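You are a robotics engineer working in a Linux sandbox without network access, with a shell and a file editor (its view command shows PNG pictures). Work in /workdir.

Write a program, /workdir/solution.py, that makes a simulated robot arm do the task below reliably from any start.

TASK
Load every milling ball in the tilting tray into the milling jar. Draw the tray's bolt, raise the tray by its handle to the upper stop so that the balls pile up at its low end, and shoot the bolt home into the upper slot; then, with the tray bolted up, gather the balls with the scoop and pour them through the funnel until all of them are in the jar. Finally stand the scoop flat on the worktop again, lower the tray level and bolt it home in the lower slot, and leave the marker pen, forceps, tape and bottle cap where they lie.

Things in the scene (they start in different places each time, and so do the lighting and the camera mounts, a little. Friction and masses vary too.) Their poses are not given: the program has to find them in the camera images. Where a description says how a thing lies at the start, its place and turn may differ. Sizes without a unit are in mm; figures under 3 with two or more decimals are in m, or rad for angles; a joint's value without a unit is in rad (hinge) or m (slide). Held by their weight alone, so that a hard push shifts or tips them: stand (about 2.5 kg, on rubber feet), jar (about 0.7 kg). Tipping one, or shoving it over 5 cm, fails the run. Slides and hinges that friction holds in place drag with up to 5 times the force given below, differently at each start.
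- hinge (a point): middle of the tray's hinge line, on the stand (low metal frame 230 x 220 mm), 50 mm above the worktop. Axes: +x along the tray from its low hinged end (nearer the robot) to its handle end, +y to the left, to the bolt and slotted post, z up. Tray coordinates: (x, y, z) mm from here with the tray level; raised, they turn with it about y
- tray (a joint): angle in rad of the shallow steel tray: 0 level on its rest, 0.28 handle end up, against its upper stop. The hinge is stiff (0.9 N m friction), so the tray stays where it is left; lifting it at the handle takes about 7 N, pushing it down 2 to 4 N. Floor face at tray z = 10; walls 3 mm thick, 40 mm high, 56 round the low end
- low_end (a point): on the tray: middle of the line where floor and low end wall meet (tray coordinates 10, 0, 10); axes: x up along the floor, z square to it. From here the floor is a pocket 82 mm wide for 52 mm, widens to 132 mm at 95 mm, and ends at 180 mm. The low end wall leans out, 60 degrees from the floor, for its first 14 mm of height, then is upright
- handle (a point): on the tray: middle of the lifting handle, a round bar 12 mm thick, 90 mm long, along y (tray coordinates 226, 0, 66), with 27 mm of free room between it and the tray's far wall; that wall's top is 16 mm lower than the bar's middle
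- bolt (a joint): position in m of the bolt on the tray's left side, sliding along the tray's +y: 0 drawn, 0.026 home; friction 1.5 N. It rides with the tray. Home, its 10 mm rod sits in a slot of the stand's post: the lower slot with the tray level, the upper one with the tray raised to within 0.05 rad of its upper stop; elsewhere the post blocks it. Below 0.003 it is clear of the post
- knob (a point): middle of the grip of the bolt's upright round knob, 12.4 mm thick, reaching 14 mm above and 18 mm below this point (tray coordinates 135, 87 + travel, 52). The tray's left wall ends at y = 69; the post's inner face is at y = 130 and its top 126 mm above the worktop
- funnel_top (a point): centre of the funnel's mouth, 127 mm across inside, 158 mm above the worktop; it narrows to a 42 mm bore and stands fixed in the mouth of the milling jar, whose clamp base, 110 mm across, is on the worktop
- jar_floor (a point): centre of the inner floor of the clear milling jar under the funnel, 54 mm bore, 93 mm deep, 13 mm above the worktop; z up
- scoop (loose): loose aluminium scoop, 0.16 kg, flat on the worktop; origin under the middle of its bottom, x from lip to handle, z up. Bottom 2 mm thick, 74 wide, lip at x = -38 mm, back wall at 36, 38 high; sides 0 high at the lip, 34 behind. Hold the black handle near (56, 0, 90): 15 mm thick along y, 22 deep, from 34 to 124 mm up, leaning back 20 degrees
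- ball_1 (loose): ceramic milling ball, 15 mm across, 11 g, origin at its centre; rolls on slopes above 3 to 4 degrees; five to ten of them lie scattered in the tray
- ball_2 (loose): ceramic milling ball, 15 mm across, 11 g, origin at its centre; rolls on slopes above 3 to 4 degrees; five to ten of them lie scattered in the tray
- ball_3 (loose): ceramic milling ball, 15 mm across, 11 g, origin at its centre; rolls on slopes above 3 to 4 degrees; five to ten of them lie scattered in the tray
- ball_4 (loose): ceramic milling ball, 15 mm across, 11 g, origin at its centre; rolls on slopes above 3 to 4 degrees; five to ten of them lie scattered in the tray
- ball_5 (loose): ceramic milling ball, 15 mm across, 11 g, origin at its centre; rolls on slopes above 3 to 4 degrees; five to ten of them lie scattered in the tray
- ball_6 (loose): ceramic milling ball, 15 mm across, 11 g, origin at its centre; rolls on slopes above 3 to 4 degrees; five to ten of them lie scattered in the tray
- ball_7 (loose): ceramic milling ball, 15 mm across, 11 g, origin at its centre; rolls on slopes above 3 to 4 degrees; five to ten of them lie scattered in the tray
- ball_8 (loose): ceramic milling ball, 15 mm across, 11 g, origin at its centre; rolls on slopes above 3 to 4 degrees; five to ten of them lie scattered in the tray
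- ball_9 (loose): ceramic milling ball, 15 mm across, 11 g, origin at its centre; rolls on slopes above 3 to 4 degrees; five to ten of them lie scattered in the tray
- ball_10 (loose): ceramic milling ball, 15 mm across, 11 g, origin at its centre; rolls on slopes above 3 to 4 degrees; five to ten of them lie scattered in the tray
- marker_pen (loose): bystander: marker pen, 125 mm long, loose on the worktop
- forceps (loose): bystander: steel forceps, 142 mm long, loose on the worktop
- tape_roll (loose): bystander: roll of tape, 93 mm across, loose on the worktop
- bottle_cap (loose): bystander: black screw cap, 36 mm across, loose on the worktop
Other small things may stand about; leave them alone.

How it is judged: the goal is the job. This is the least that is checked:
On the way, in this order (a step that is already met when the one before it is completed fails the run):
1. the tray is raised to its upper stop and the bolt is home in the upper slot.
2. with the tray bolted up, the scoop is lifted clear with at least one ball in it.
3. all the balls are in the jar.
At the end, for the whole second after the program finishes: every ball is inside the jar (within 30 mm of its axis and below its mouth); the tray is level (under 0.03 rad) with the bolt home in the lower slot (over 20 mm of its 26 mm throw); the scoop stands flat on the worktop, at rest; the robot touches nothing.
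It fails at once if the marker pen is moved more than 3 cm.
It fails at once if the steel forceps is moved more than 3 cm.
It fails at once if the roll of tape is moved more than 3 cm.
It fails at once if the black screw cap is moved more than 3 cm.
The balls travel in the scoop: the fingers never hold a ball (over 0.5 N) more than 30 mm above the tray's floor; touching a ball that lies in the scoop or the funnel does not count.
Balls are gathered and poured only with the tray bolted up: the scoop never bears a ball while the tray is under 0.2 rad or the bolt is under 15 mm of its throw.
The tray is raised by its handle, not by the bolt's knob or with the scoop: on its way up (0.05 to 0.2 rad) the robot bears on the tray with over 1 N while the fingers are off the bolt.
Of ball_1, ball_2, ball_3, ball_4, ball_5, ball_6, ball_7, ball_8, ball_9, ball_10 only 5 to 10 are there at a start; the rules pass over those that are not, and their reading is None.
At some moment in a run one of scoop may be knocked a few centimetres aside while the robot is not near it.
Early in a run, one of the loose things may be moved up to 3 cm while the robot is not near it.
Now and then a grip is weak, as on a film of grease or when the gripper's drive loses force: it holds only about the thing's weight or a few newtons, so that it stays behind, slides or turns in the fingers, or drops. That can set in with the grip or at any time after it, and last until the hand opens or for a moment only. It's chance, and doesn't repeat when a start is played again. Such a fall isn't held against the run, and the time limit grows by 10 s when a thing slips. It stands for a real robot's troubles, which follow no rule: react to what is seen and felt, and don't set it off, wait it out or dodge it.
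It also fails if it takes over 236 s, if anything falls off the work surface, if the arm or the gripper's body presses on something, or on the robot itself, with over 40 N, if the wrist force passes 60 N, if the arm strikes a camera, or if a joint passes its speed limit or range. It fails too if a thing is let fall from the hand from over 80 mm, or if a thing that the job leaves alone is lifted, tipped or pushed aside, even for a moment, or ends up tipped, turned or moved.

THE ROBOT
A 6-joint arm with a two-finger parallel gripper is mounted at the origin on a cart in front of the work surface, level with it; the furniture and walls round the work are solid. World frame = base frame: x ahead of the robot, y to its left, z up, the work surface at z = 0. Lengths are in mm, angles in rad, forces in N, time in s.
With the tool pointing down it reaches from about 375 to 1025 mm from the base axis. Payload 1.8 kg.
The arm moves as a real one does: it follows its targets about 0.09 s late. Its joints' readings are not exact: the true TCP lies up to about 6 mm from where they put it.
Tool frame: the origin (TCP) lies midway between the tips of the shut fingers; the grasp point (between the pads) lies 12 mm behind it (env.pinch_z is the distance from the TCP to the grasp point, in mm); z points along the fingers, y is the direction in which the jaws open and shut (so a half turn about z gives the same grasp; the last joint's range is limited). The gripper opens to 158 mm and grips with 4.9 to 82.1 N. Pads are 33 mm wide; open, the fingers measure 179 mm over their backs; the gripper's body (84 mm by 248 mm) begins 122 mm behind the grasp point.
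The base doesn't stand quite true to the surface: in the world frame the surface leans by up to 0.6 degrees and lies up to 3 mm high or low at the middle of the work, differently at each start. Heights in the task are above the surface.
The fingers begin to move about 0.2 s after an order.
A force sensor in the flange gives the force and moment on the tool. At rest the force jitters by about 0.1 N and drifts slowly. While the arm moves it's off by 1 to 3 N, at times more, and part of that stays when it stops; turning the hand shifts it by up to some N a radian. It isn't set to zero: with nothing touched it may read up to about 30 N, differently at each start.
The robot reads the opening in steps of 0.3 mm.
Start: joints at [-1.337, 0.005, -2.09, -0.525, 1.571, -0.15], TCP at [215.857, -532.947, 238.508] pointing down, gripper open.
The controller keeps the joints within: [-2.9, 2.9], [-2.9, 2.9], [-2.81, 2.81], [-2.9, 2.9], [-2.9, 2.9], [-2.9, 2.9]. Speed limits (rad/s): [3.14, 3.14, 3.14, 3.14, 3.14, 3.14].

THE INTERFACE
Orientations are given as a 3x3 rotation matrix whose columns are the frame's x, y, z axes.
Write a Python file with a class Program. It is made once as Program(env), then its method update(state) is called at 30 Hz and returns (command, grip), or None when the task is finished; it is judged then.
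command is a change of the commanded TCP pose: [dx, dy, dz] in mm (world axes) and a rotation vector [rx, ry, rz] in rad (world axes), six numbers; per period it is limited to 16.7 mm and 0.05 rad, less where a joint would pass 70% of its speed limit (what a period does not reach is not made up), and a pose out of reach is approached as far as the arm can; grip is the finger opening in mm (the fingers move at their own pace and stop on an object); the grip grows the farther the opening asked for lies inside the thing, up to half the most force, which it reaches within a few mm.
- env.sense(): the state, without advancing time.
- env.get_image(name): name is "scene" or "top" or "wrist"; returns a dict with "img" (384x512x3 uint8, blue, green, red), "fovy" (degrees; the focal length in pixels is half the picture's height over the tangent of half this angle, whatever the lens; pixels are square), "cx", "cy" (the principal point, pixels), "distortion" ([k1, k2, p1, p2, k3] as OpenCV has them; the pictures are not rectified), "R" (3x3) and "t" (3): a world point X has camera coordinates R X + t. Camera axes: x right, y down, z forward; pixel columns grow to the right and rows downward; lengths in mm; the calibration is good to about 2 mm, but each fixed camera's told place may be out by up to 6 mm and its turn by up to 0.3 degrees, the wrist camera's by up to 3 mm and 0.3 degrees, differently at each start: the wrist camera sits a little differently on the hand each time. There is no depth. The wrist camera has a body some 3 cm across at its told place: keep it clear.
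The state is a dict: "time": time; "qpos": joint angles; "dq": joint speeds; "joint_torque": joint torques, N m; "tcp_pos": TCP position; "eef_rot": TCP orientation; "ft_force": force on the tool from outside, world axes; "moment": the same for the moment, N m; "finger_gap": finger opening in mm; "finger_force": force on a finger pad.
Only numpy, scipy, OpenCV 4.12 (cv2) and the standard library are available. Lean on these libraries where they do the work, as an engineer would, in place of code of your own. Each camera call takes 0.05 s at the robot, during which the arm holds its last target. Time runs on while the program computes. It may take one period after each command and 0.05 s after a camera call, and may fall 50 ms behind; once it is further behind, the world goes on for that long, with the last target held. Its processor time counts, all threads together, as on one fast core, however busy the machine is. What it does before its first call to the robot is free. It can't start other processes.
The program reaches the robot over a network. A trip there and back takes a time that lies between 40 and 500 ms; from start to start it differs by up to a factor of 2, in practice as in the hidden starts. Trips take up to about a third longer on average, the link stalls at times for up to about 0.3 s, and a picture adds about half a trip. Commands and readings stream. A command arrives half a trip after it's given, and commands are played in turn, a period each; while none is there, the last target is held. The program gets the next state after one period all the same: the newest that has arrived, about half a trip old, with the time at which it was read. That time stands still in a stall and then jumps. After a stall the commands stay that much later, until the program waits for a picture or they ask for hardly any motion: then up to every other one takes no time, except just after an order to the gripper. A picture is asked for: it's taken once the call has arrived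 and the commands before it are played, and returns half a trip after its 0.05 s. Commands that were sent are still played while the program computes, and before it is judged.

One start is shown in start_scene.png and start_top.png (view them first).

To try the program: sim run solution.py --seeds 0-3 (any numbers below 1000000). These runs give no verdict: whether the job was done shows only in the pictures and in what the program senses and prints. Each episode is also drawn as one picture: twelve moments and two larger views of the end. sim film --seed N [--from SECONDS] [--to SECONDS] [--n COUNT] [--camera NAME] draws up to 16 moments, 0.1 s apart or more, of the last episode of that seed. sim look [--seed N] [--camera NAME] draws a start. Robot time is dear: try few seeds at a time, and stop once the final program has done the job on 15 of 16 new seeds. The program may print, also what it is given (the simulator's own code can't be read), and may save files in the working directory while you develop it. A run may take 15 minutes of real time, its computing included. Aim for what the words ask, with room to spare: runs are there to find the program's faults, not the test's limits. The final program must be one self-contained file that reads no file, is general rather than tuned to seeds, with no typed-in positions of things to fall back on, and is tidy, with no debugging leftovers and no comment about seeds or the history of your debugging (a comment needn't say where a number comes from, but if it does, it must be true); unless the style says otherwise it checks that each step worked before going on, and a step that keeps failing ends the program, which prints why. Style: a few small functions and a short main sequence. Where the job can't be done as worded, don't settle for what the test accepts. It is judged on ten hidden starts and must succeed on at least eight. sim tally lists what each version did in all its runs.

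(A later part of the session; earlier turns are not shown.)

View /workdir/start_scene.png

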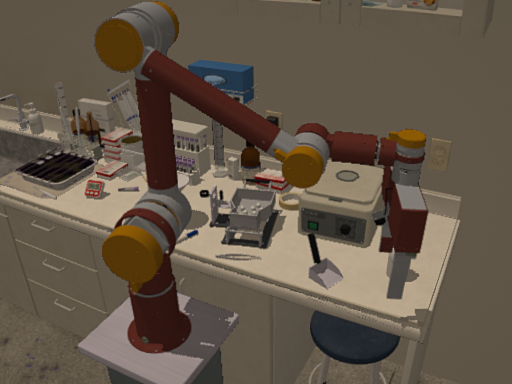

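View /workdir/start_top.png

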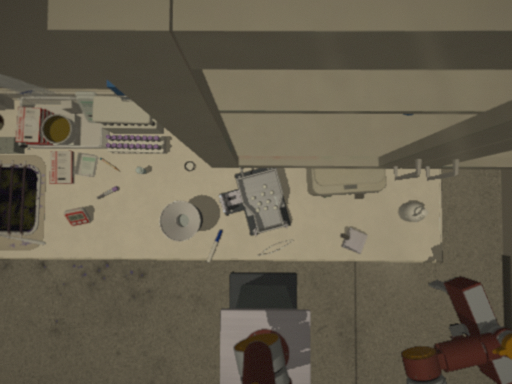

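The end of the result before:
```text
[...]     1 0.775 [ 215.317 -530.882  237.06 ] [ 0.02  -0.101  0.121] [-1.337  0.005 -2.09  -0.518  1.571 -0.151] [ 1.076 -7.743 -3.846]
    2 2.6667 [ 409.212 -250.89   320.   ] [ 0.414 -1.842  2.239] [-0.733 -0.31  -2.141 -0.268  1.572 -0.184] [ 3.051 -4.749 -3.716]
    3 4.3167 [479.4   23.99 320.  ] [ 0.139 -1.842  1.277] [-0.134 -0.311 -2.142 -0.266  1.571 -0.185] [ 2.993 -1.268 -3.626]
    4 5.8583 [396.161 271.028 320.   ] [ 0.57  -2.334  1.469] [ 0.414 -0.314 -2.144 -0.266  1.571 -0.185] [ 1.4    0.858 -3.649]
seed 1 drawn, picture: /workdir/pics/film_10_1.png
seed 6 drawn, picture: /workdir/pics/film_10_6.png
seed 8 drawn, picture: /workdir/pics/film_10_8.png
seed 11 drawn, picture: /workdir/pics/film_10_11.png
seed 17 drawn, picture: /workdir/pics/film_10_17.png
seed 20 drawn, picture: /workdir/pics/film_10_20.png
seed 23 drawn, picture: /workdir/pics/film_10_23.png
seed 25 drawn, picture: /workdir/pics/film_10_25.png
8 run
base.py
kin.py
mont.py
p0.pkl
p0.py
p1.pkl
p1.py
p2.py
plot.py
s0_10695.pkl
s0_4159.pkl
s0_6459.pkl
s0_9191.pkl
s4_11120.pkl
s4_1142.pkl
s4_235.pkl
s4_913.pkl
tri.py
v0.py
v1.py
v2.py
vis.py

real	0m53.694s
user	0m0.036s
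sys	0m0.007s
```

```bash
cd /workdir; cd dev; mv s0_4159.pkl s6.pkl; mv s0_6459.pkl s11.pkl; mv s0_10695.pkl s17.pkl; mv s0_9191.pkl s20.pkl; mv s4_11120.pkl s23.pkl; mv s4_913.pkl s25.pkl; mv s4_235.pkl s8.pkl; mv s4_1142.pkl s1.pkl; cd ..; python3 -c "
import cv2,pickle,numpy as np
R=[]
for s in(6,11,17,20,23,25,8,1):
    log,im=pickle.load(open(f'dev/s{s}.pkl','rb'));R.append(np.hstack([c['img'][:310] for c in im[1:]]))
    c=im[1];T=c['st']['eef_rot'];print(s,c['fovy'],c['cx'],c['cy'],c['distortion'][0],T.T@(-c['R'].T@c['t']-c['st']['tcp_pos']),c['img'][270:280,100:105].mean((0,1)).round(),np.percentile(im[3]['img'][:200,:,1],[.2,.5,1,2,5,50]))
cv2.imwrite('a.png',np.vstack(R[:4]));cv2.imwrite('b.png',np.vstack(R[4:]))"
```

View /workdir/a.png

View /workdir/b.png

```text
6 69.4667174265845 253.4431680576611 191.57027019924953 -0.03382418220237239 [  76.86951167  -10.24557205 -226.55142664] [46. 48. 49.] [  4.  13.  25.  41.  49. 154.]
11 69.4667174265845 253.4431680576611 191.57027019924953 -0.03382418220237239 [  76.87060489  -10.23053696 -226.56591517] [52. 55. 58.] [ 12.  21.  34.  45.  63. 149.]
17 69.4667174265845 253.4431680576611 191.57027019924953 -0.03382418220237239 [  76.81089549  -10.2148483  -226.29863019] [49. 55. 59.] [  9.  17.  29.  45.  58. 184.]
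20 69.4667174265845 253.4431680576611 191.57027019924953 -0.03382418220237239 [  76.87659837  -10.21046534 -226.55822981] [90. 96. 99.] [ 27.  35.  42.  60.  65. 138.]
23 69.4667174265845 253.4431680576611 191.57027019924953 -0.03382418220237239 [  76.87113573  -10.22308676 -226.55705981] [52. 58. 62.] [ 15.  22.  32.  46.  66. 158.]
25 69.4667174265845 253.4431680576611 191.57027019924953 -0.03382418220237239 [  76.8639285   -10.24223942 -226.55146965] [52. 56. 58.] [ 12.  20.  33.  47.  60. 145.]
8 69.4667174265845 253.4431680576611 191.57027019924953 -0.03382418220237239 [  76.86383091  -10.24490823 -226.55059199] [46. 52. 56.] [  6.  18.  29.  43.  60. 186.]
1 69.4667174265845 253.4431680576611 191.57027019924953 -0.03382418220237239 [  76.87309538  -10.21726745 -226.5576219 ] [51. 56. 60.] [ 39.  49.  57.  64.  72. 175.]
```

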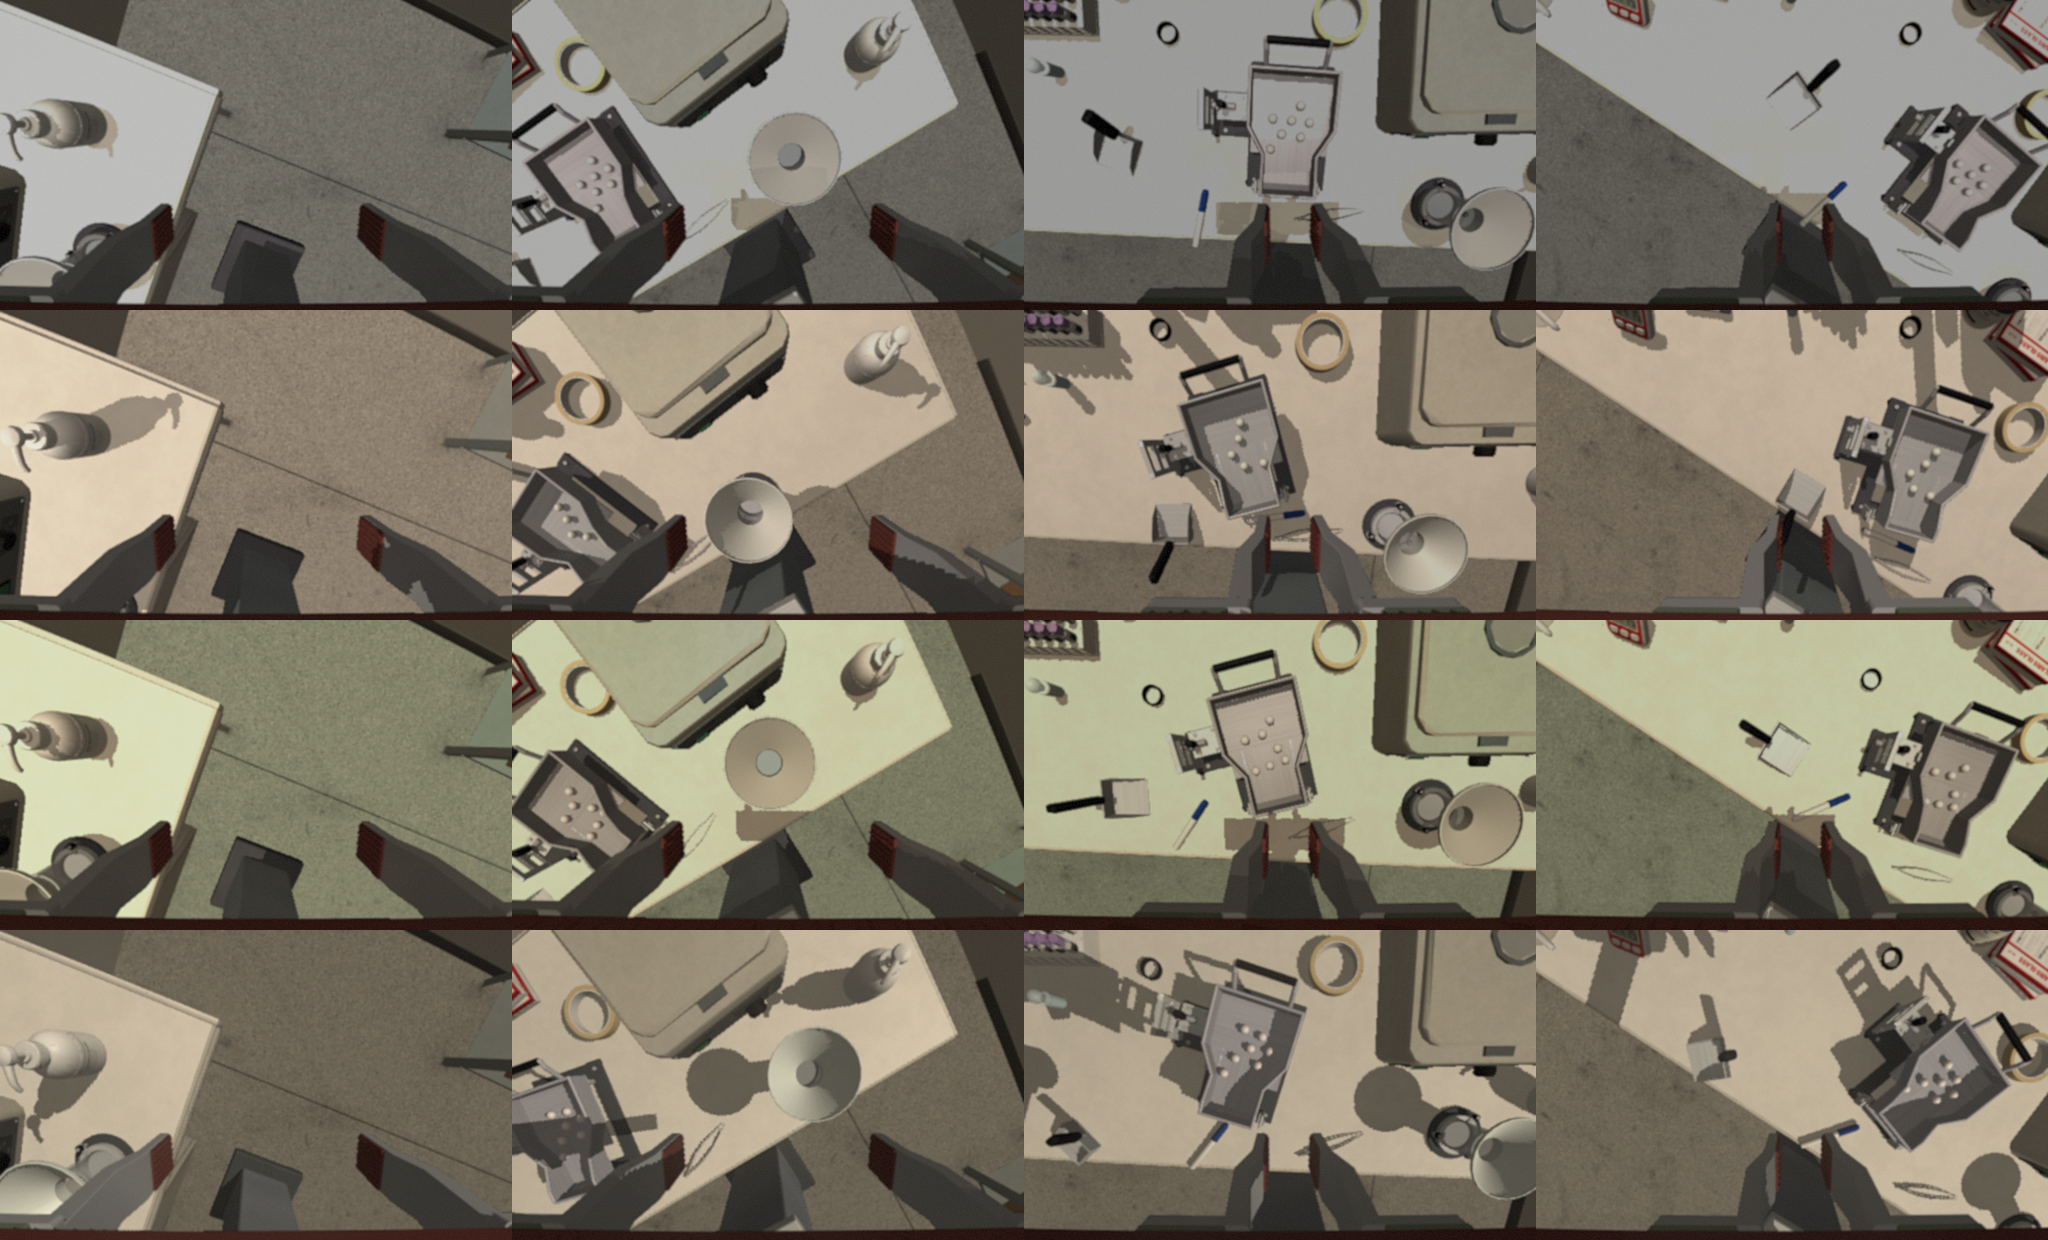

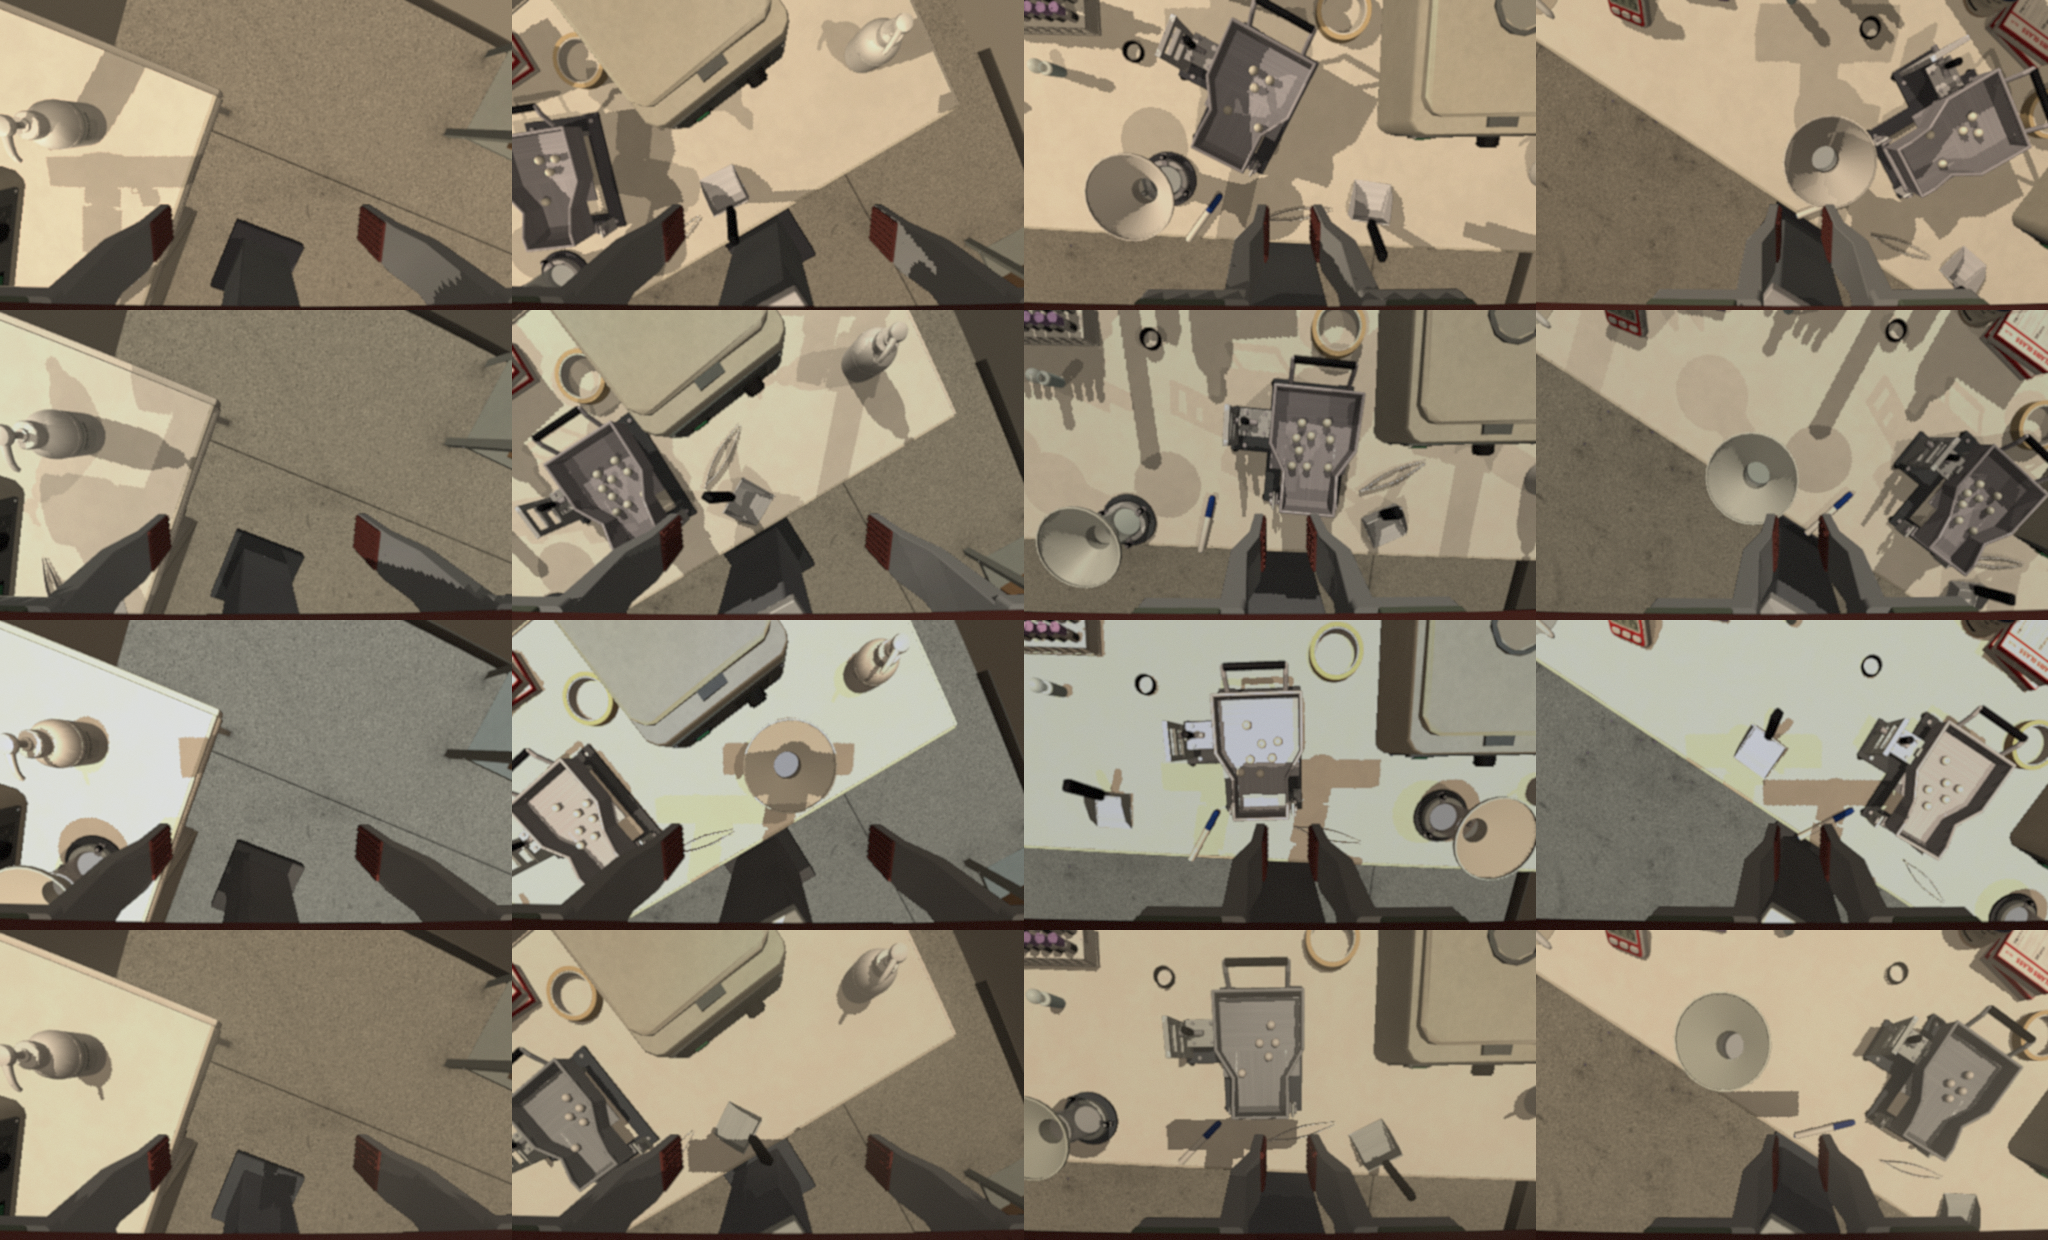

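```bash
cd /workdir; cat > dev/a_vision.py <<'E'
"""Load the milling balls from the tilting tray into the jar.

Lengths are in mm, angles in rad; a pose is a 4x4 matrix. Every step is a
generator that yields one command per control period.
"""
from collections import deque

import cv2
import numpy as np
from numpy.linalg import inv, norm
from scipy.optimize import least_squares
from scipy.spatial.transform import Rotation

cv2.setNumThreads(1)


class Failed(Exception):
    """A step could not be completed."""


# ---------------------------------------------------------------- geometry

def pose(xyz=(0, 0, 0), yaw=0.0, pitch=0.0, roll=0.0):
    return frame(Rotation.from_euler("ZYX", (yaw, pitch, roll)).as_matrix(), xyz)


def frame(rotation, xyz):
    T = np.eye(4)
    T[:3, :3], T[:3, 3] = rotation, xyz
    return T


def shift(x=0.0, y=0.0, z=0.0):
    return frame(np.eye(3), (x, y, z))


def down(xyz, yaw=0.0):
    """Tool pose with the fingers pointing down and the camera on the side given by yaw."""
    return pose(xyz, yaw, roll=np.pi)


def apply(T, points):
    return np.asarray(points, float) @ T[:3, :3].T + T[:3, 3]


def heading(T):
    return np.arctan2(T[1, 0], T[0, 0])


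def azimuth(T):
    return np.arctan2(T[1, 3], T[0, 3])


def wrap(angle):
    return (angle + np.pi) % (2 * np.pi) - np.pi


def turn_between(A, B):
    return Rotation.from_matrix(B[:3, :3] @ A[:3, :3].T).as_rotvec()


def circle(radius, z=0.0, count=16):
    a = np.linspace(0, 2 * np.pi, count + 1)
    return np.c_[radius * np.cos(a), radius * np.sin(a), np.full_like(a, z)]


def box(xs, ys, zs):
    return np.array([(x, y, z) for x in xs for y in ys for z in zs], float)


# A model is a list of outlines: ("dark", corners of a convex dark body),
# ("rim", polyline that is brighter on its outer side) or ("edge", any polyline).
TRAY_UP = 0.28
BOLT_THROW = 26.0
FUNNEL_HEIGHT = 158.0
HINGE_HEIGHT = 50.0
BAR = ("dark", apply(pose((226, 0, 66), roll=np.pi / 2), np.r_[circle(6, -45), circle(6, 45)]))
KNOB = np.r_[circle(6.2, 34), circle(6.2, 62), circle(3.5, 66)] + (135, 87, 0)
TRAY_RIM = [("rim", np.array([(105, 66, 50), (190, 66, 50), (190, -66, 50), (105, -66, 50.0)])),
            ("rim", np.array([(62, -41, 66), (2, -41, 66), (2, 41, 66), (62, 41, 66.0)]))]
SCOOP_GRIP = pose((56, 0, 90), pitch=np.radians(20))  # z along the handle
SCOOP_HANDLE = ("dark", apply(SCOOP_GRIP, np.r_[box((-11, 11), (-5, 5), (-59.5, 36)),
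                                                box((-8.5, 8.5), (-7.5, 7.5), (-59.5, 36))]))
FUNNEL_RIM = ("edge", circle(65, count=48))
PADS = [("dark", box((-16, 16), (y,), (-2, -49.5))) for y in (-79, 79)]


def tray_model(travel):
    return [BAR, ("dark", KNOB + (0, travel, 0))] + TRAY_RIM


# ------------------------------------------------------------------ vision

class View:
    """One wrist picture, with the tool pose it was taken from."""

    def __init__(self, shot, tool, mount, gap):
        self.colour = shot["img"].astype(np.float32)
        self.focal = len(self.colour) / 2 / np.tan(np.radians(shot["fovy"]) / 2)
        self.centre = np.array([shot["cx"], shot["cy"]])
        self.k1 = shot["distortion"][0]
        self.tool = tool
        self.from_world = inv(tool @ mount)
        self.log = np.log(cv2.GaussianBlur(self.colour[..., 1], (0, 0), 0.8) + 10)
        self.free = np.ones(self.log.shape, np.uint8)  # what the hand does not hide
        self.free[285:] = 0
        pad = np.r_[box((-17.5, 17.5), (-1, 12), (1,)), box((-17.5, 17.5), (-1, 16), (-50,))]
        root = np.r_[pad[4:], box((-19, 19), (0, 30), (-75, -135))]
        for part in (pad, root):
            for side in (-1, 1):
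                outline = self.project(apply(tool, (part + (0, gap / 2, 0)) * (1, side, 1)))
                cv2.fillConvexPoly(self.free, cv2.convexHull(outline.round().astype(np.int32)), 0)

    def project(self, points):
        p = apply(self.from_world, points)
        p = p[..., :2] / p[..., 2:]
        bulge = 1 + self.k1 * np.minimum((p ** 2).sum(-1, keepdims=True), 3)
        return self.focal * p * bulge + self.centre

    def scale(self, points):
        """Pixels per mm at the given points."""
        return self.focal / apply(self.from_world, points)[..., 2]

    def sees(self, pixels):
        return sample(self.free, pixels, cv2.INTER_NEAREST) > 0


def sample(image, pixels, interpolation=cv2.INTER_LINEAR):
    return cv2.remap(image, pixels.astype(np.float32), None, interpolation)


def match_outline(view, T, outline, reach, masked):
    """Look for the picture's edge up to `reach` pixels either side of an outline.

    Returns the matched model points, their normals in the picture, the edges'
    places along those normals, and how many points were in sight.
    """
    kind, corners = outline
    pixels = view.project(apply(T, corners))
    if kind == "dark":
        order = cv2.convexHull(pixels.astype(np.float32), returnPoints=False)[:, 0]
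        corners, pixels = corners[np.r_[order, order[0]]], pixels[np.r_[order, order[0]]]
    sides = np.diff(pixels, axis=0)
    length = np.r_[0, np.cumsum(norm(sides, axis=1))]
    at = np.arange(0.01, length[-1], 2.0)
    points = np.transpose([np.interp(at, length, c) for c in corners.T])
    along = sides[np.searchsorted(length, at) - 1]
    along /= norm(along, axis=1, keepdims=True)
    normal = along[:, ::-1] * (1, -1)
    start = view.project(apply(T, points))
    steps = np.arange(-reach - 2, reach + 2.1, 0.5)
    grid = start[:, None] + steps[:, None] * normal[:, None]
    profile = sum(sample(view.colour, grid + k * along[:, None], cv2.INTER_CUBIC) for k in (-1, 0, 1)) / 3
    rise = profile[:, 5:-3] - profile[:, 3:-5]
    steps = steps[4:-4]
    rise = norm(rise, axis=2) / np.sqrt(3) if kind == "edge" else rise[..., 1]
    merit = rise * np.exp(-0.5 * (steps / reach) ** 2)
    if kind == "dark":
        merit = merit / (profile[:, :-8, 1] + 10) ** 2
    best = merit[:, 1:-1].argmax(1) + 1
    rows = np.arange(len(best))
    for _ in range(2):
        best = np.clip(best + np.argmax([rise[rows, best + k] for k in (-1, 0, 1)], 0) - 1, 1, len(steps) - 2)
    a, b, c = (rise[rows, best + k] for k in (-1, 0, 1))
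    offset = steps[best] + 0.25 * (a - c) / np.minimum(a - 2 * b + c, -1e-3)
    if kind == "dark":
        offset += 0.4  # blur makes dark things look thinner
    seen = view.sees(grid[:, 4:-4]).all(1) | (not masked)
    good = seen & (b > 3) & (b >= a) & (b >= c)
    return points[good], normal[good], ((start * normal).sum(1) + offset)[good], seen.sum()


def fit(views, model, guess, spread, reaches=(6, 3, 2), masked=True):
    """Fit a model's pose to the pictures' edges.

    `spread` is the doubt in (x, y, z, yaw, pitch, roll), in the model's frame.
    Returns the pose and, for each outline, the share of it that matches.
    """
    def placed(x):
        d = x * spread
        return guess @ pose(d[:3], *d[3:])

    def misses(T, view, points, normal, target, _):
        return (view.project(apply(T, points)) * normal).sum(1) - target

    def cost(x):
        T = placed(x)
        errors = np.concatenate([misses(T, *m) for group in matches for m in group])
        soft = reach / 4
        return np.r_[np.sign(errors) * soft * np.sqrt(np.log1p((errors / soft) ** 2)), x]

    x = np.zeros(6)
    for reach in reaches:
        matches = [[(v, *match_outline(v, placed(x), outline, reach, masked)) for v in views]
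                   for outline in model]
        x = least_squares(cost, x, max_nfev=8).x
    T = placed(x)
    return T, [sum((abs(misses(T, *m)) < 1.2).sum() for m in group) / max(sum(m[4] for m in group), 10)
               for group in matches]


def rod_score(view, a, b, radius):
    """How much the picture looks like a dark rod, for many pairs of end points."""
    margin = (radius * view.scale((a + b) / 2) + 2.5)[:, None, None]
    a, b = view.project(a)[:, None], view.project(b)[:, None]
    along = (b - a) / (norm(b - a, axis=2, keepdims=True) + 1e-6)
    axis = a + (b - a) * np.linspace(0, 1, 7)[:, None]
    across = along[..., ::-1] * (1, -1) * margin
    around = np.concatenate([axis + across, axis - across, a - along * margin, b + along * margin], 1)
    inside = sample(view.log, axis)
    level = (inside.mean(1) + inside.max(1)) / 2
    contrast = np.clip(sample(view.log, around) - level[:, None], -0.5, 0.7).mean(1)
    return np.where(view.sees(axis).all(1), contrast - 0.15, 0)


def search_rods(views, rods, places, height):
    """Best upright pose of a thing made of dark rods, given places for its first rod's middle."""
    places = np.c_[places, np.full(len(places), height + np.mean(rods[0][:2], 0)[2])]
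    votes = np.zeros(len(places))
    for view in views:
        pixels = view.project(places)[:, None]
        lighter = cv2.dilate(view.log, np.ones((25, 25), np.uint8))
        dark = (view.log < np.percentile(view.log[view.free > 0], 8)) & (view.log < lighter - 0.4)
        votes += (view.sees(pixels) * (2.0 * sample(dark.astype(np.float32), pixels) - 1))[:, 0]
    places = places[np.argsort(-votes)[:min((votes > 0.3).sum(), 2500)]]
    best = (0.0, None)
    for yaw in np.arange(0, 2 * np.pi, 0.1) if len(places) else ():
        turn = pose(yaw=yaw)
        origins = places - apply(turn, np.mean(rods[0][:2], 0))
        score = sum(rod_score(view, origins + apply(turn, a), origins + apply(turn, b), radius)
                    for view in views for a, b, radius in rods)
        if score.max() > best[0]:
            best = (score.max(), pose(origins[score.argmax()], yaw))
    return best


def grid(xs, ys, step):
    return np.stack(np.meshgrid(np.arange(*xs, step), np.arange(*ys, step)), -1).reshape(-1, 2)


WORK_AREA = ((280, 860), (-620, 620))


def find_tray(views):
    rods = [((226, -40, 66), (226, 40, 66), 6), ((135, 113, 40), (135, 113, 60), 7)]
    score, guess = search_rods(views, rods, grid(*WORK_AREA, 4), HINGE_HEIGHT + 2)
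    if guess is None:
        raise Failed("the tray is not to be seen")
    tray, match = fit(views, tray_model(BOLT_THROW), guess, (15, 15, 5, 0.1, 0.01, 0.01), (9, 6, 3, 2))
    print('tray', score, match)
    return tray


def find_scoop(views, places, height):
    rods = [(*apply(SCOOP_GRIP, [(0, 0, -52), (0, 0, 28)]), 11)]
    score, guess = search_rods(views, rods, places, height)
    if guess is None:
        return None
    scoop, match = fit(views, [SCOOP_HANDLE], guess, (8, 8, 3, 0.2, 0.005, 0.005))
    print('scoop', score, match)
    return scoop


def find_funnel(views, height):
    places = grid(*WORK_AREA, 5)
    places = np.c_[places, np.full(len(places), height + FUNNEL_HEIGHT)]
    ring = circle(65, count=20)[:-1]
    score = np.zeros(len(places))
    for view in views:
        smooth = cv2.GaussianBlur(view.log, (0, 0), 1.2)
        slope = np.dstack([cv2.Sobel(smooth, -1, 1, 0), cv2.Sobel(smooth, -1, 0, 1)]) * view.free[..., None]
        slope /= norm(slope, axis=2, keepdims=True) + 0.15
        centres = view.project(places)[:, None]
        near = view.sees(centres)[:, 0]
        pixels = view.project(places[near, None] + ring)
        outward = pixels - centres[near]
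        outward /= norm(outward, axis=2, keepdims=True)
        slope = sample(slope, pixels)
        score[near] += (2 * (slope * outward).sum(2) ** 2 - 1.5 * (slope ** 2).sum(2)).mean(1)
    guess = shift(*places[score.argmax()])
    funnel, match = fit(views, [FUNNEL_RIM], guess, (8, 8, 3, 1e-4, 0.005, 0.005))
    print('funnel', score.max(), score[norm(places-places[score.argmax()],axis=1)>30].max(), match)
    return shift(*funnel[:3, 3])
E
cat > dev/t1.py <<'E'
import sys,pickle,time;sys.path.insert(0,'dev')
from a_vision import *
np.set_printoptions(precision=3,suppress=True,linewidth=160,legacy='1.25')
def draw(v,items,s=1):
    I=cv2.resize((255*(v.colour/255.)**.7).astype('uint8'),None,fx=s,fy=s,interpolation=cv2.INTER_CUBIC)
    for T,model in items:
        if T is None:continue
        for k,Q in model:
            u=(((v.project(apply(T,Q))+.5)*s-.5)*16).round().astype(np.int32)
            cv2.polylines(I,[cv2.convexHull(u) if k=='dark' else u],k=='dark',(0,255,0),1,8,4)
    return I[:310*s]
if __name__=='__main__':
  out=[]
  for s in(6,11,17,20,23,25,8,1):
    log,im=pickle.load(open(f'dev/s{s}.pkl','rb'));c=im[1];print('--',s)
    tool=frame(c['st']['eef_rot'],c['st']['tcp_pos']);told=inv(tool)@inv(frame(c['R'],c['t']))
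    t=time.process_time()
    for c in im[1:3]:
        T,m=fit([View(c,np.eye(4),told,158)],PADS,np.eye(4),(2,2,2,.003,.003,.003),(5,3,2),False);print(T[:3,3],turn_between(np.eye(4),T),m)
    mount=inv(T)@told
    V=[View(c,inv(frame(c['R'],c['t']))@inv(told),mount,c['st']['finger_gap']) for c in im[2:]];t1=time.process_time()
    tray=find_tray(V);t2=time.process_time();h=tray[2,3]-50;print(tray[:3,3],Rotation.from_matrix(tray[:3,:3]).as_euler('ZYX'))
    sc=find_scoop(V,grid(*WORK_AREA,4),h);t3=time.process_time();fu=find_funnel(V,h);print(sc[:3,3],heading(sc),fu[:3,3],np.diff([t,t1,t2,t3,time.process_time()]))
    out.append(np.hstack([draw(v,[(tray,tray_model(26)),(sc,[SCOOP_HANDLE,('e',np.array([(-38,37,0),(36,37,0),(36,-37,0),(-38,-37,0)]))]),(fu,[FUNNEL_RIM])]) for v in V]))
  cv2.imwrite('a.png',np.vstack(out[:4]));cv2.imwrite('b.png',np.vstack(out[4:]))
E
OMP_NUM_THREADS=1 python3 dev/t1.py
```

View /workdir/a.png

View /workdir/b.png

```text
-- 6
[ 0.679 -0.101 -0.92 ] [ 0.    -0.    -0.001] [0.9, 0.8378378378378378]
[ 0.748 -0.055 -1.354] [ 0.001 -0.     0.   ] [0.8428571428571429, 0.8243243243243243]
Traceback (most recent call last):
  File "/workdir/dev/t1.py", line 22, in <module>
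    tray=find_tray(V);t2=time.process_time();h=tray[2,3]-50;print(tray[:3,3],Rotation.from_matrix(tray[:3,:3]).as_euler('ZYX'))
  File "/workdir/dev/a_vision.py", line 246, in find_tray
    score, guess = search_rods(views, rods, grid(*WORK_AREA, 4), HINGE_HEIGHT + 2)
                   ~~~~~~~~~~~^^^^^^^^^^^^^^^^^^^^^^^^^^^^^^^^^^^^^^^^^^^^^^^^^^^^
  File "/workdir/dev/a_vision.py", line 224, in search_rods
    votes += (view.sees(pixels) * (2.0 * sample(dark.astype(np.float32), pixels) - 1))[:, 0]
              ~~~~~~~~~^^^^^^^^
  File "/workdir/dev/a_vision.py", line 125, in sees
    return sample(self.free, pixels, cv2.INTER_NEAREST) > 0
           ~~~~~~^^^^^^^^^^^^^^^^^^^^^^^^^^^^^^^^^^^^^^
  File "/workdir/dev/a_vision.py", line 129, in sample
    return cv2.remap(image, pixels.astype(np.float32), None, interpolation)
           ~~~~~~~~~^^^^^^^^^^^^^^^^^^^^^^^^^^^^^^^^^^^^^^^^^^^^^^^^^^^^^^^
cv2.error: OpenCV(4.12.0) /io/opencv/modules/imgproc/src/imgwarp.cpp:1713: error: (-215:Assertion failed) dst.cols < SHRT_MAX && dst.rows < SHRT_MAX && src.cols < SHRT_MAX && src.rows < SHRT_MAX in function 'remap'
```

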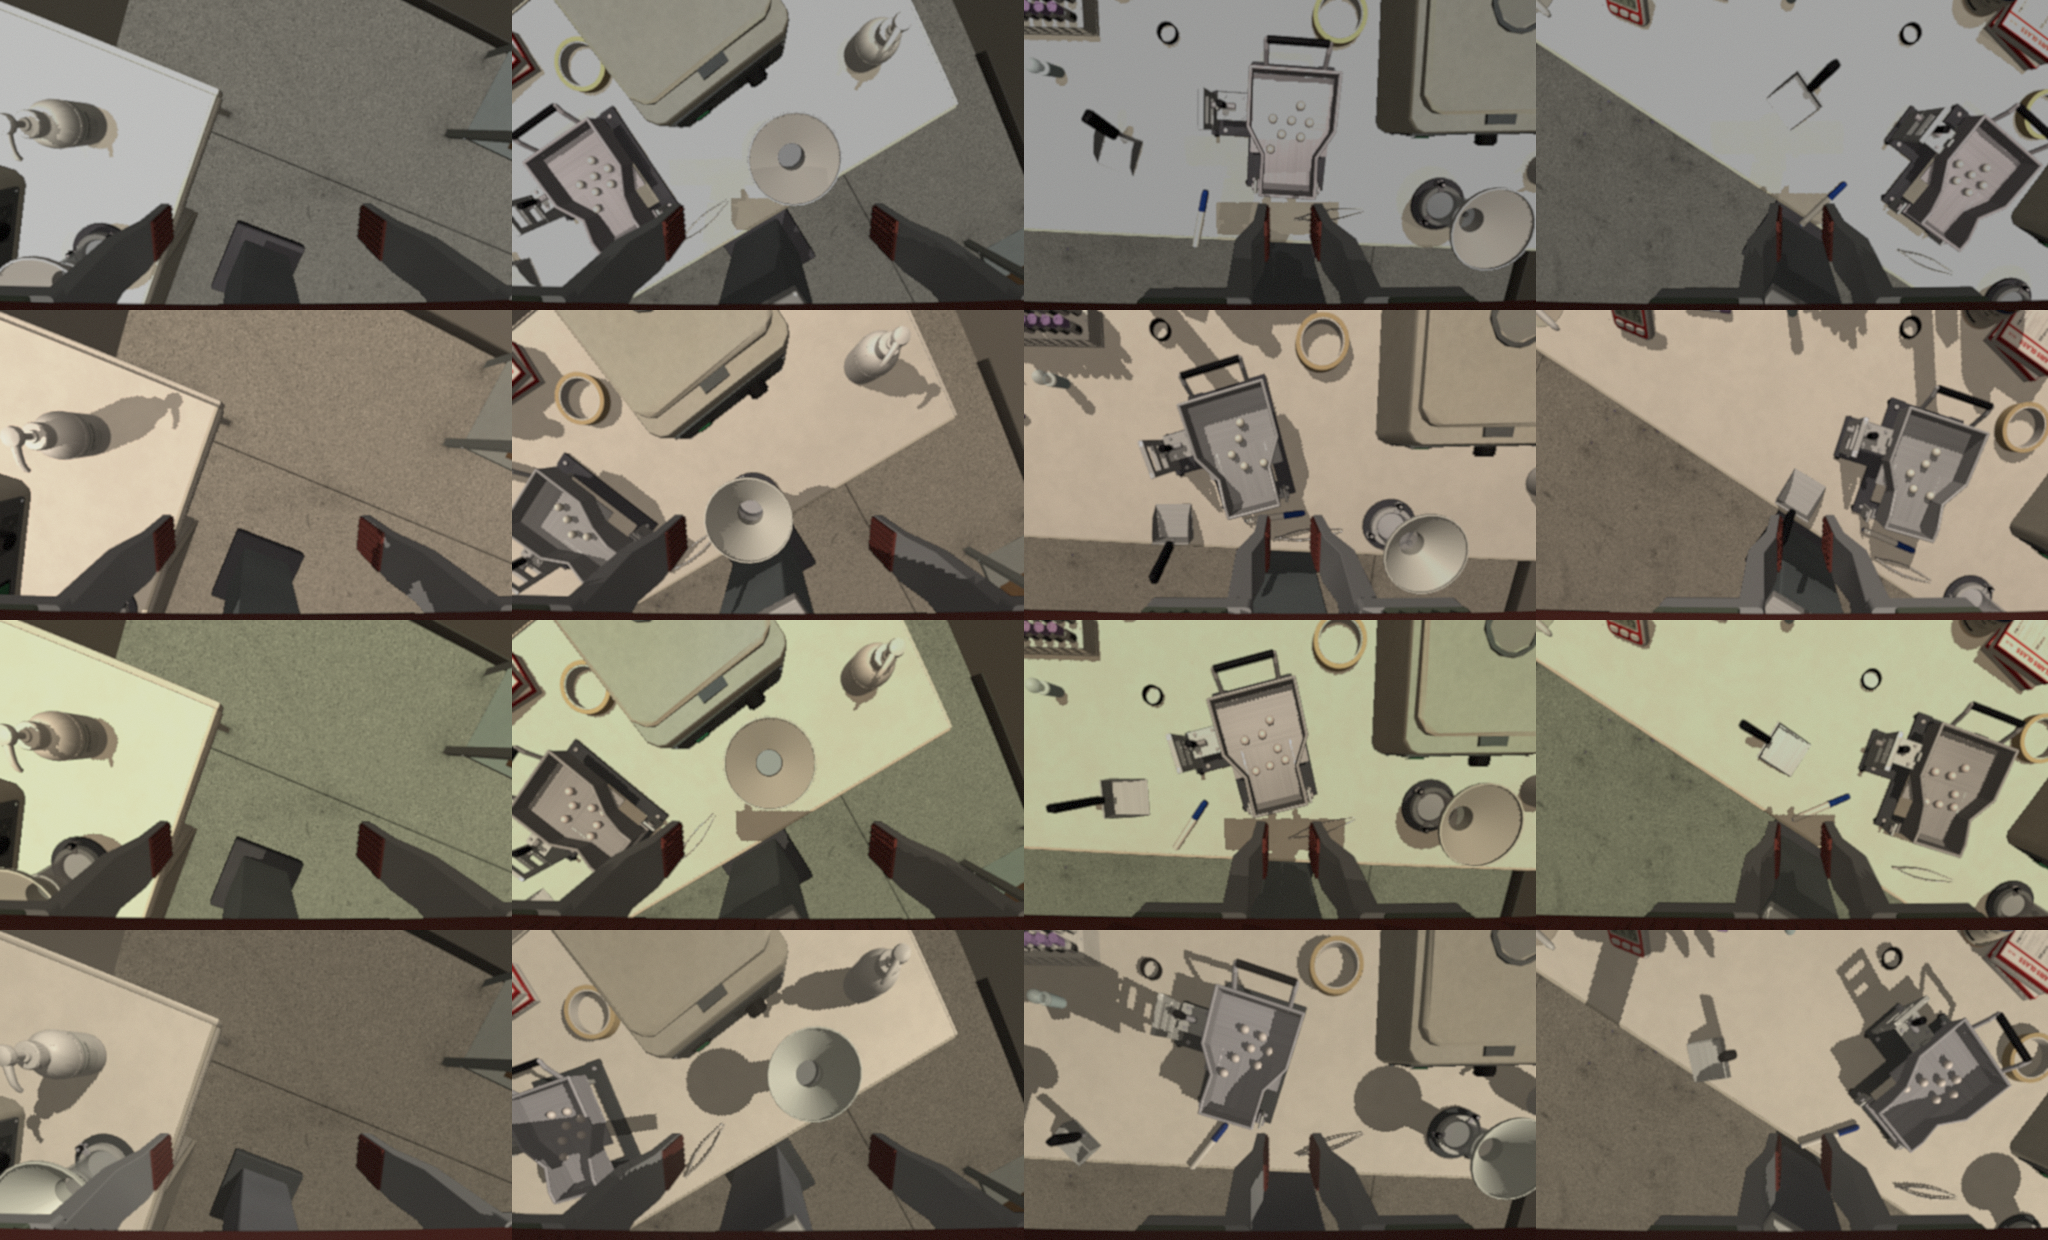

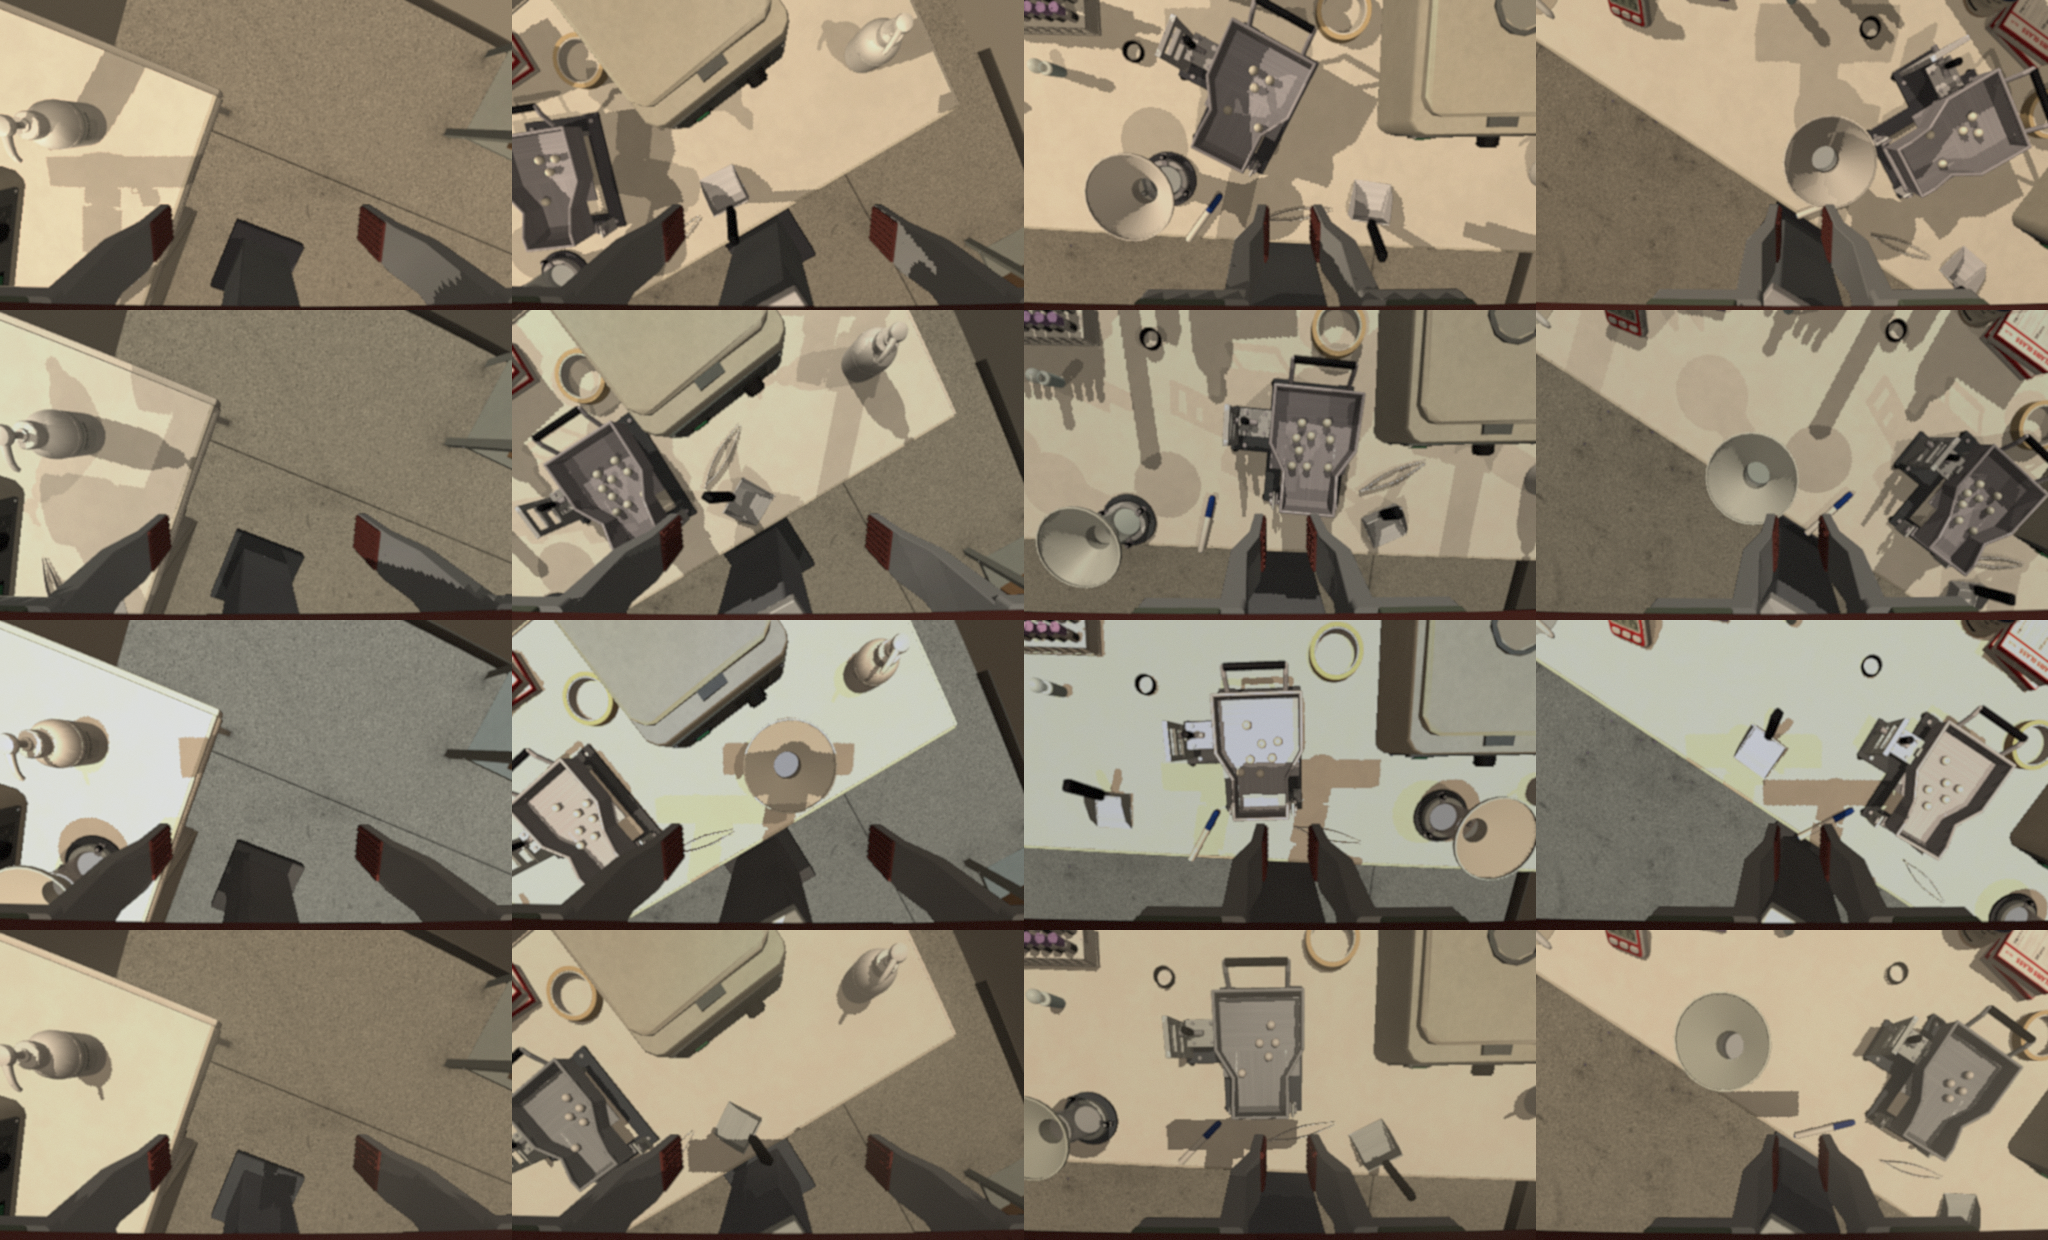

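```bash
cd /workdir; python3 - <<'E'
s=open('dev/a_vision.py').read()
s=s.replace("""    return cv2.remap(image, pixels.astype(np.float32), None, interpolation)""","""    blocks = np.array_split(pixels.astype(np.float32), len(pixels) // 30000 + 1)
    return np.concatenate([cv2.remap(image, block, None, interpolation) for block in blocks])""")
open('dev/a_vision.py','w').write(s)
E
OMP_NUM_THREADS=1 python3 dev/t1.py
```

```text
-- 6
[ 0.679 -0.101 -0.92 ] [ 0.    -0.    -0.001] [0.9, 0.8378378378378378]
[ 0.748 -0.055 -1.354] [ 0.001 -0.     0.   ] [0.8428571428571429, 0.8243243243243243]
tray 2.7247703 [0.9602272727272727, 0.7230769230769231, 0.8397212543554007, 0.6275862068965518]
[452.089  16.986  54.623] [-0.015 -0.     0.013]
scoop 1.2790071 [0.3793103448275862]
funnel 0.38171264597288795 0.12142459727215922 [0.9777777777777777]
[679.005  81.395   2.818] -2.314518890478147 [ 422.194 -296.508  160.709] [0.055 0.462 0.24  0.153]
-- 11
[-1.459  0.212  0.898] [-0.001 -0.    -0.   ] [0.9130434782608695, 0.958904109589041]
[-1.366  0.307  1.346] [-0.001  0.     0.002] [0.8695652173913043, 0.9452054794520548]
tray 2.1652398 [0.9496402877697842, 0.6538461538461539, 0.8687258687258688, 0.7846153846153846]
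[440.83   70.139  47.789] [ 0.319 -0.011 -0.006]
scoop 1.0999999 [0.24324324324324326]
funnel 0.4302879436846452 0.11751699584202349 [0.9955357142857143]
[705.952 106.276  -2.293] 2.4139761465071494 [ 392.342 -201.541  156.629] [0.054 0.602 0.329 0.143]
-- 17
[ 2.4   -1.298 -1.664] [-0.002 -0.     0.001] [0.9154929577464789, 0.9324324324324325]
[ 2.455 -1.327 -1.794] [-0.001 -0.     0.003] [0.8285714285714286, 0.8378378378378378]
tray 2.7499998 [0.9466666666666667, 0.85, 0.9133574007220217, 0.6944444444444444]
[461.105  20.86   53.205] [ 0.295 -0.001  0.006]
scoop 1.363739 [0.22535211267605634]
funnel 0.4294274225964445 0.10598784353897263 [0.9021739130434783]
[716.019 116.683   5.881] -1.9823690659563193 [ 458.722 -283.13   155.004] [0.051 0.43  0.229 0.14 ]
-- 20
[ 1.028 -0.922 -1.269] [ 0.    -0.    -0.003] [0.9714285714285714, 0.9324324324324325]
[ 0.91  -0.993 -1.165] [-0.     0.    -0.002] [0.9142857142857143, 0.9324324324324325]
tray 2.1539075 [0.9265536723163842, 0.9761904761904762, 0.8943396226415095, 0.7375886524822695]
[454.869 113.056  54.335] [-0.254  0.004  0.003]
scoop 1.0999999 [0.868421052631579]
funnel 0.3013831965638868 0.1550326346219942 [0.8220338983050848]
[368.651 447.63    1.68 ] -0.9138893702846504 [ 424.36  -329.861  161.273] [0.048 0.41  0.191 0.139]
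-- 23
[ 0.029 -0.636 -2.622] [-0.001  0.     0.   ] [0.9014084507042254, 0.96]
[-0.059 -0.609 -2.458] [-0.001 -0.     0.001] [0.9295774647887324, 0.9733333333333334]
tray 1.434359 [0.9264705882352942, 0.3617021276595745, 0.9137254901960784, 0.7619047619047619]
[506.387 128.137  55.384] [-0.424 -0.004  0.003]
scoop 0.95376897 [0.42857142857142855]
funnel 0.44141921078390056 0.13107335840057127 [0.8970588235294118]
[ 568.654 -359.67     6.059] 1.7668935251028768 [446.695 245.975 160.962] [0.052 0.477 0.246 0.142]
-- 25
[-0.201 -3.107 -0.315] [ 0.    -0.    -0.001] [0.9285714285714286, 0.9178082191780822]
[-0.071 -3.126 -0.35 ] [-0.    -0.    -0.001] [0.9571428571428572, 0.9315068493150684]
tray 2.7248187 [0.9470588235294117, 0.6935483870967742, 0.8621908127208481, 0.6640625]
[442.319 -17.952  50.988] [-0.039 -0.003  0.018]
scoop 1.3682626 [0.23741007194244604]
funnel 0.5298606320654302 0.12830936760593564 [0.96484375]
[718.739 -52.461   3.811] 2.334253145965785 [377.829 329.988 158.496] [0.051 0.478 0.228 0.153]
-- 8
[ 0.209 -1.801 -0.482] [-0.001 -0.     0.001] [0.8714285714285714, 0.8356164383561644]
[ 0.231 -1.927 -0.428] [-0.002 -0.     0.   ] [0.9, 0.9041095890410958]
tray 2.1999998 [0.963855421686747, 0.6226415094339622, 0.8913043478260869, 0.640625]
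[445.333  56.131  50.85 ] [ 0.084 -0.003  0.011]
scoop 1.5153725 [0.23972602739726026]
funnel 0.28654352204116285 0.11977478306532732 [0.9461538461538461]
[664.494 110.305   1.498] -2.12231232499762 [ 440.166 -301.475  158.106] [0.066 0.496 0.239 0.142]
-- 1
[-0.16  -2.935 -0.376] [ 0.001 -0.    -0.001] [0.7857142857142857, 0.9041095890410958]
[-0.109 -2.859 -0.053] [ 0.001 -0.     0.   ] [0.8, 0.9178082191780822]
tray 1.9285752 [0.9490445859872612, 0.7608695652173914, 0.8171641791044776, 0.6733333333333333]
[464.496  55.762  52.503] [0.066 0.    0.004]
scoop 1.131417 [0.4791666666666667]
funnel 0.33870322792220986 0.1274336499140822 [0.8904109589041096]
[698.831  13.19    3.254] 2.56838209290202 [421.141 406.455 157.845] [0.052 0.446 0.206 0.141]
```

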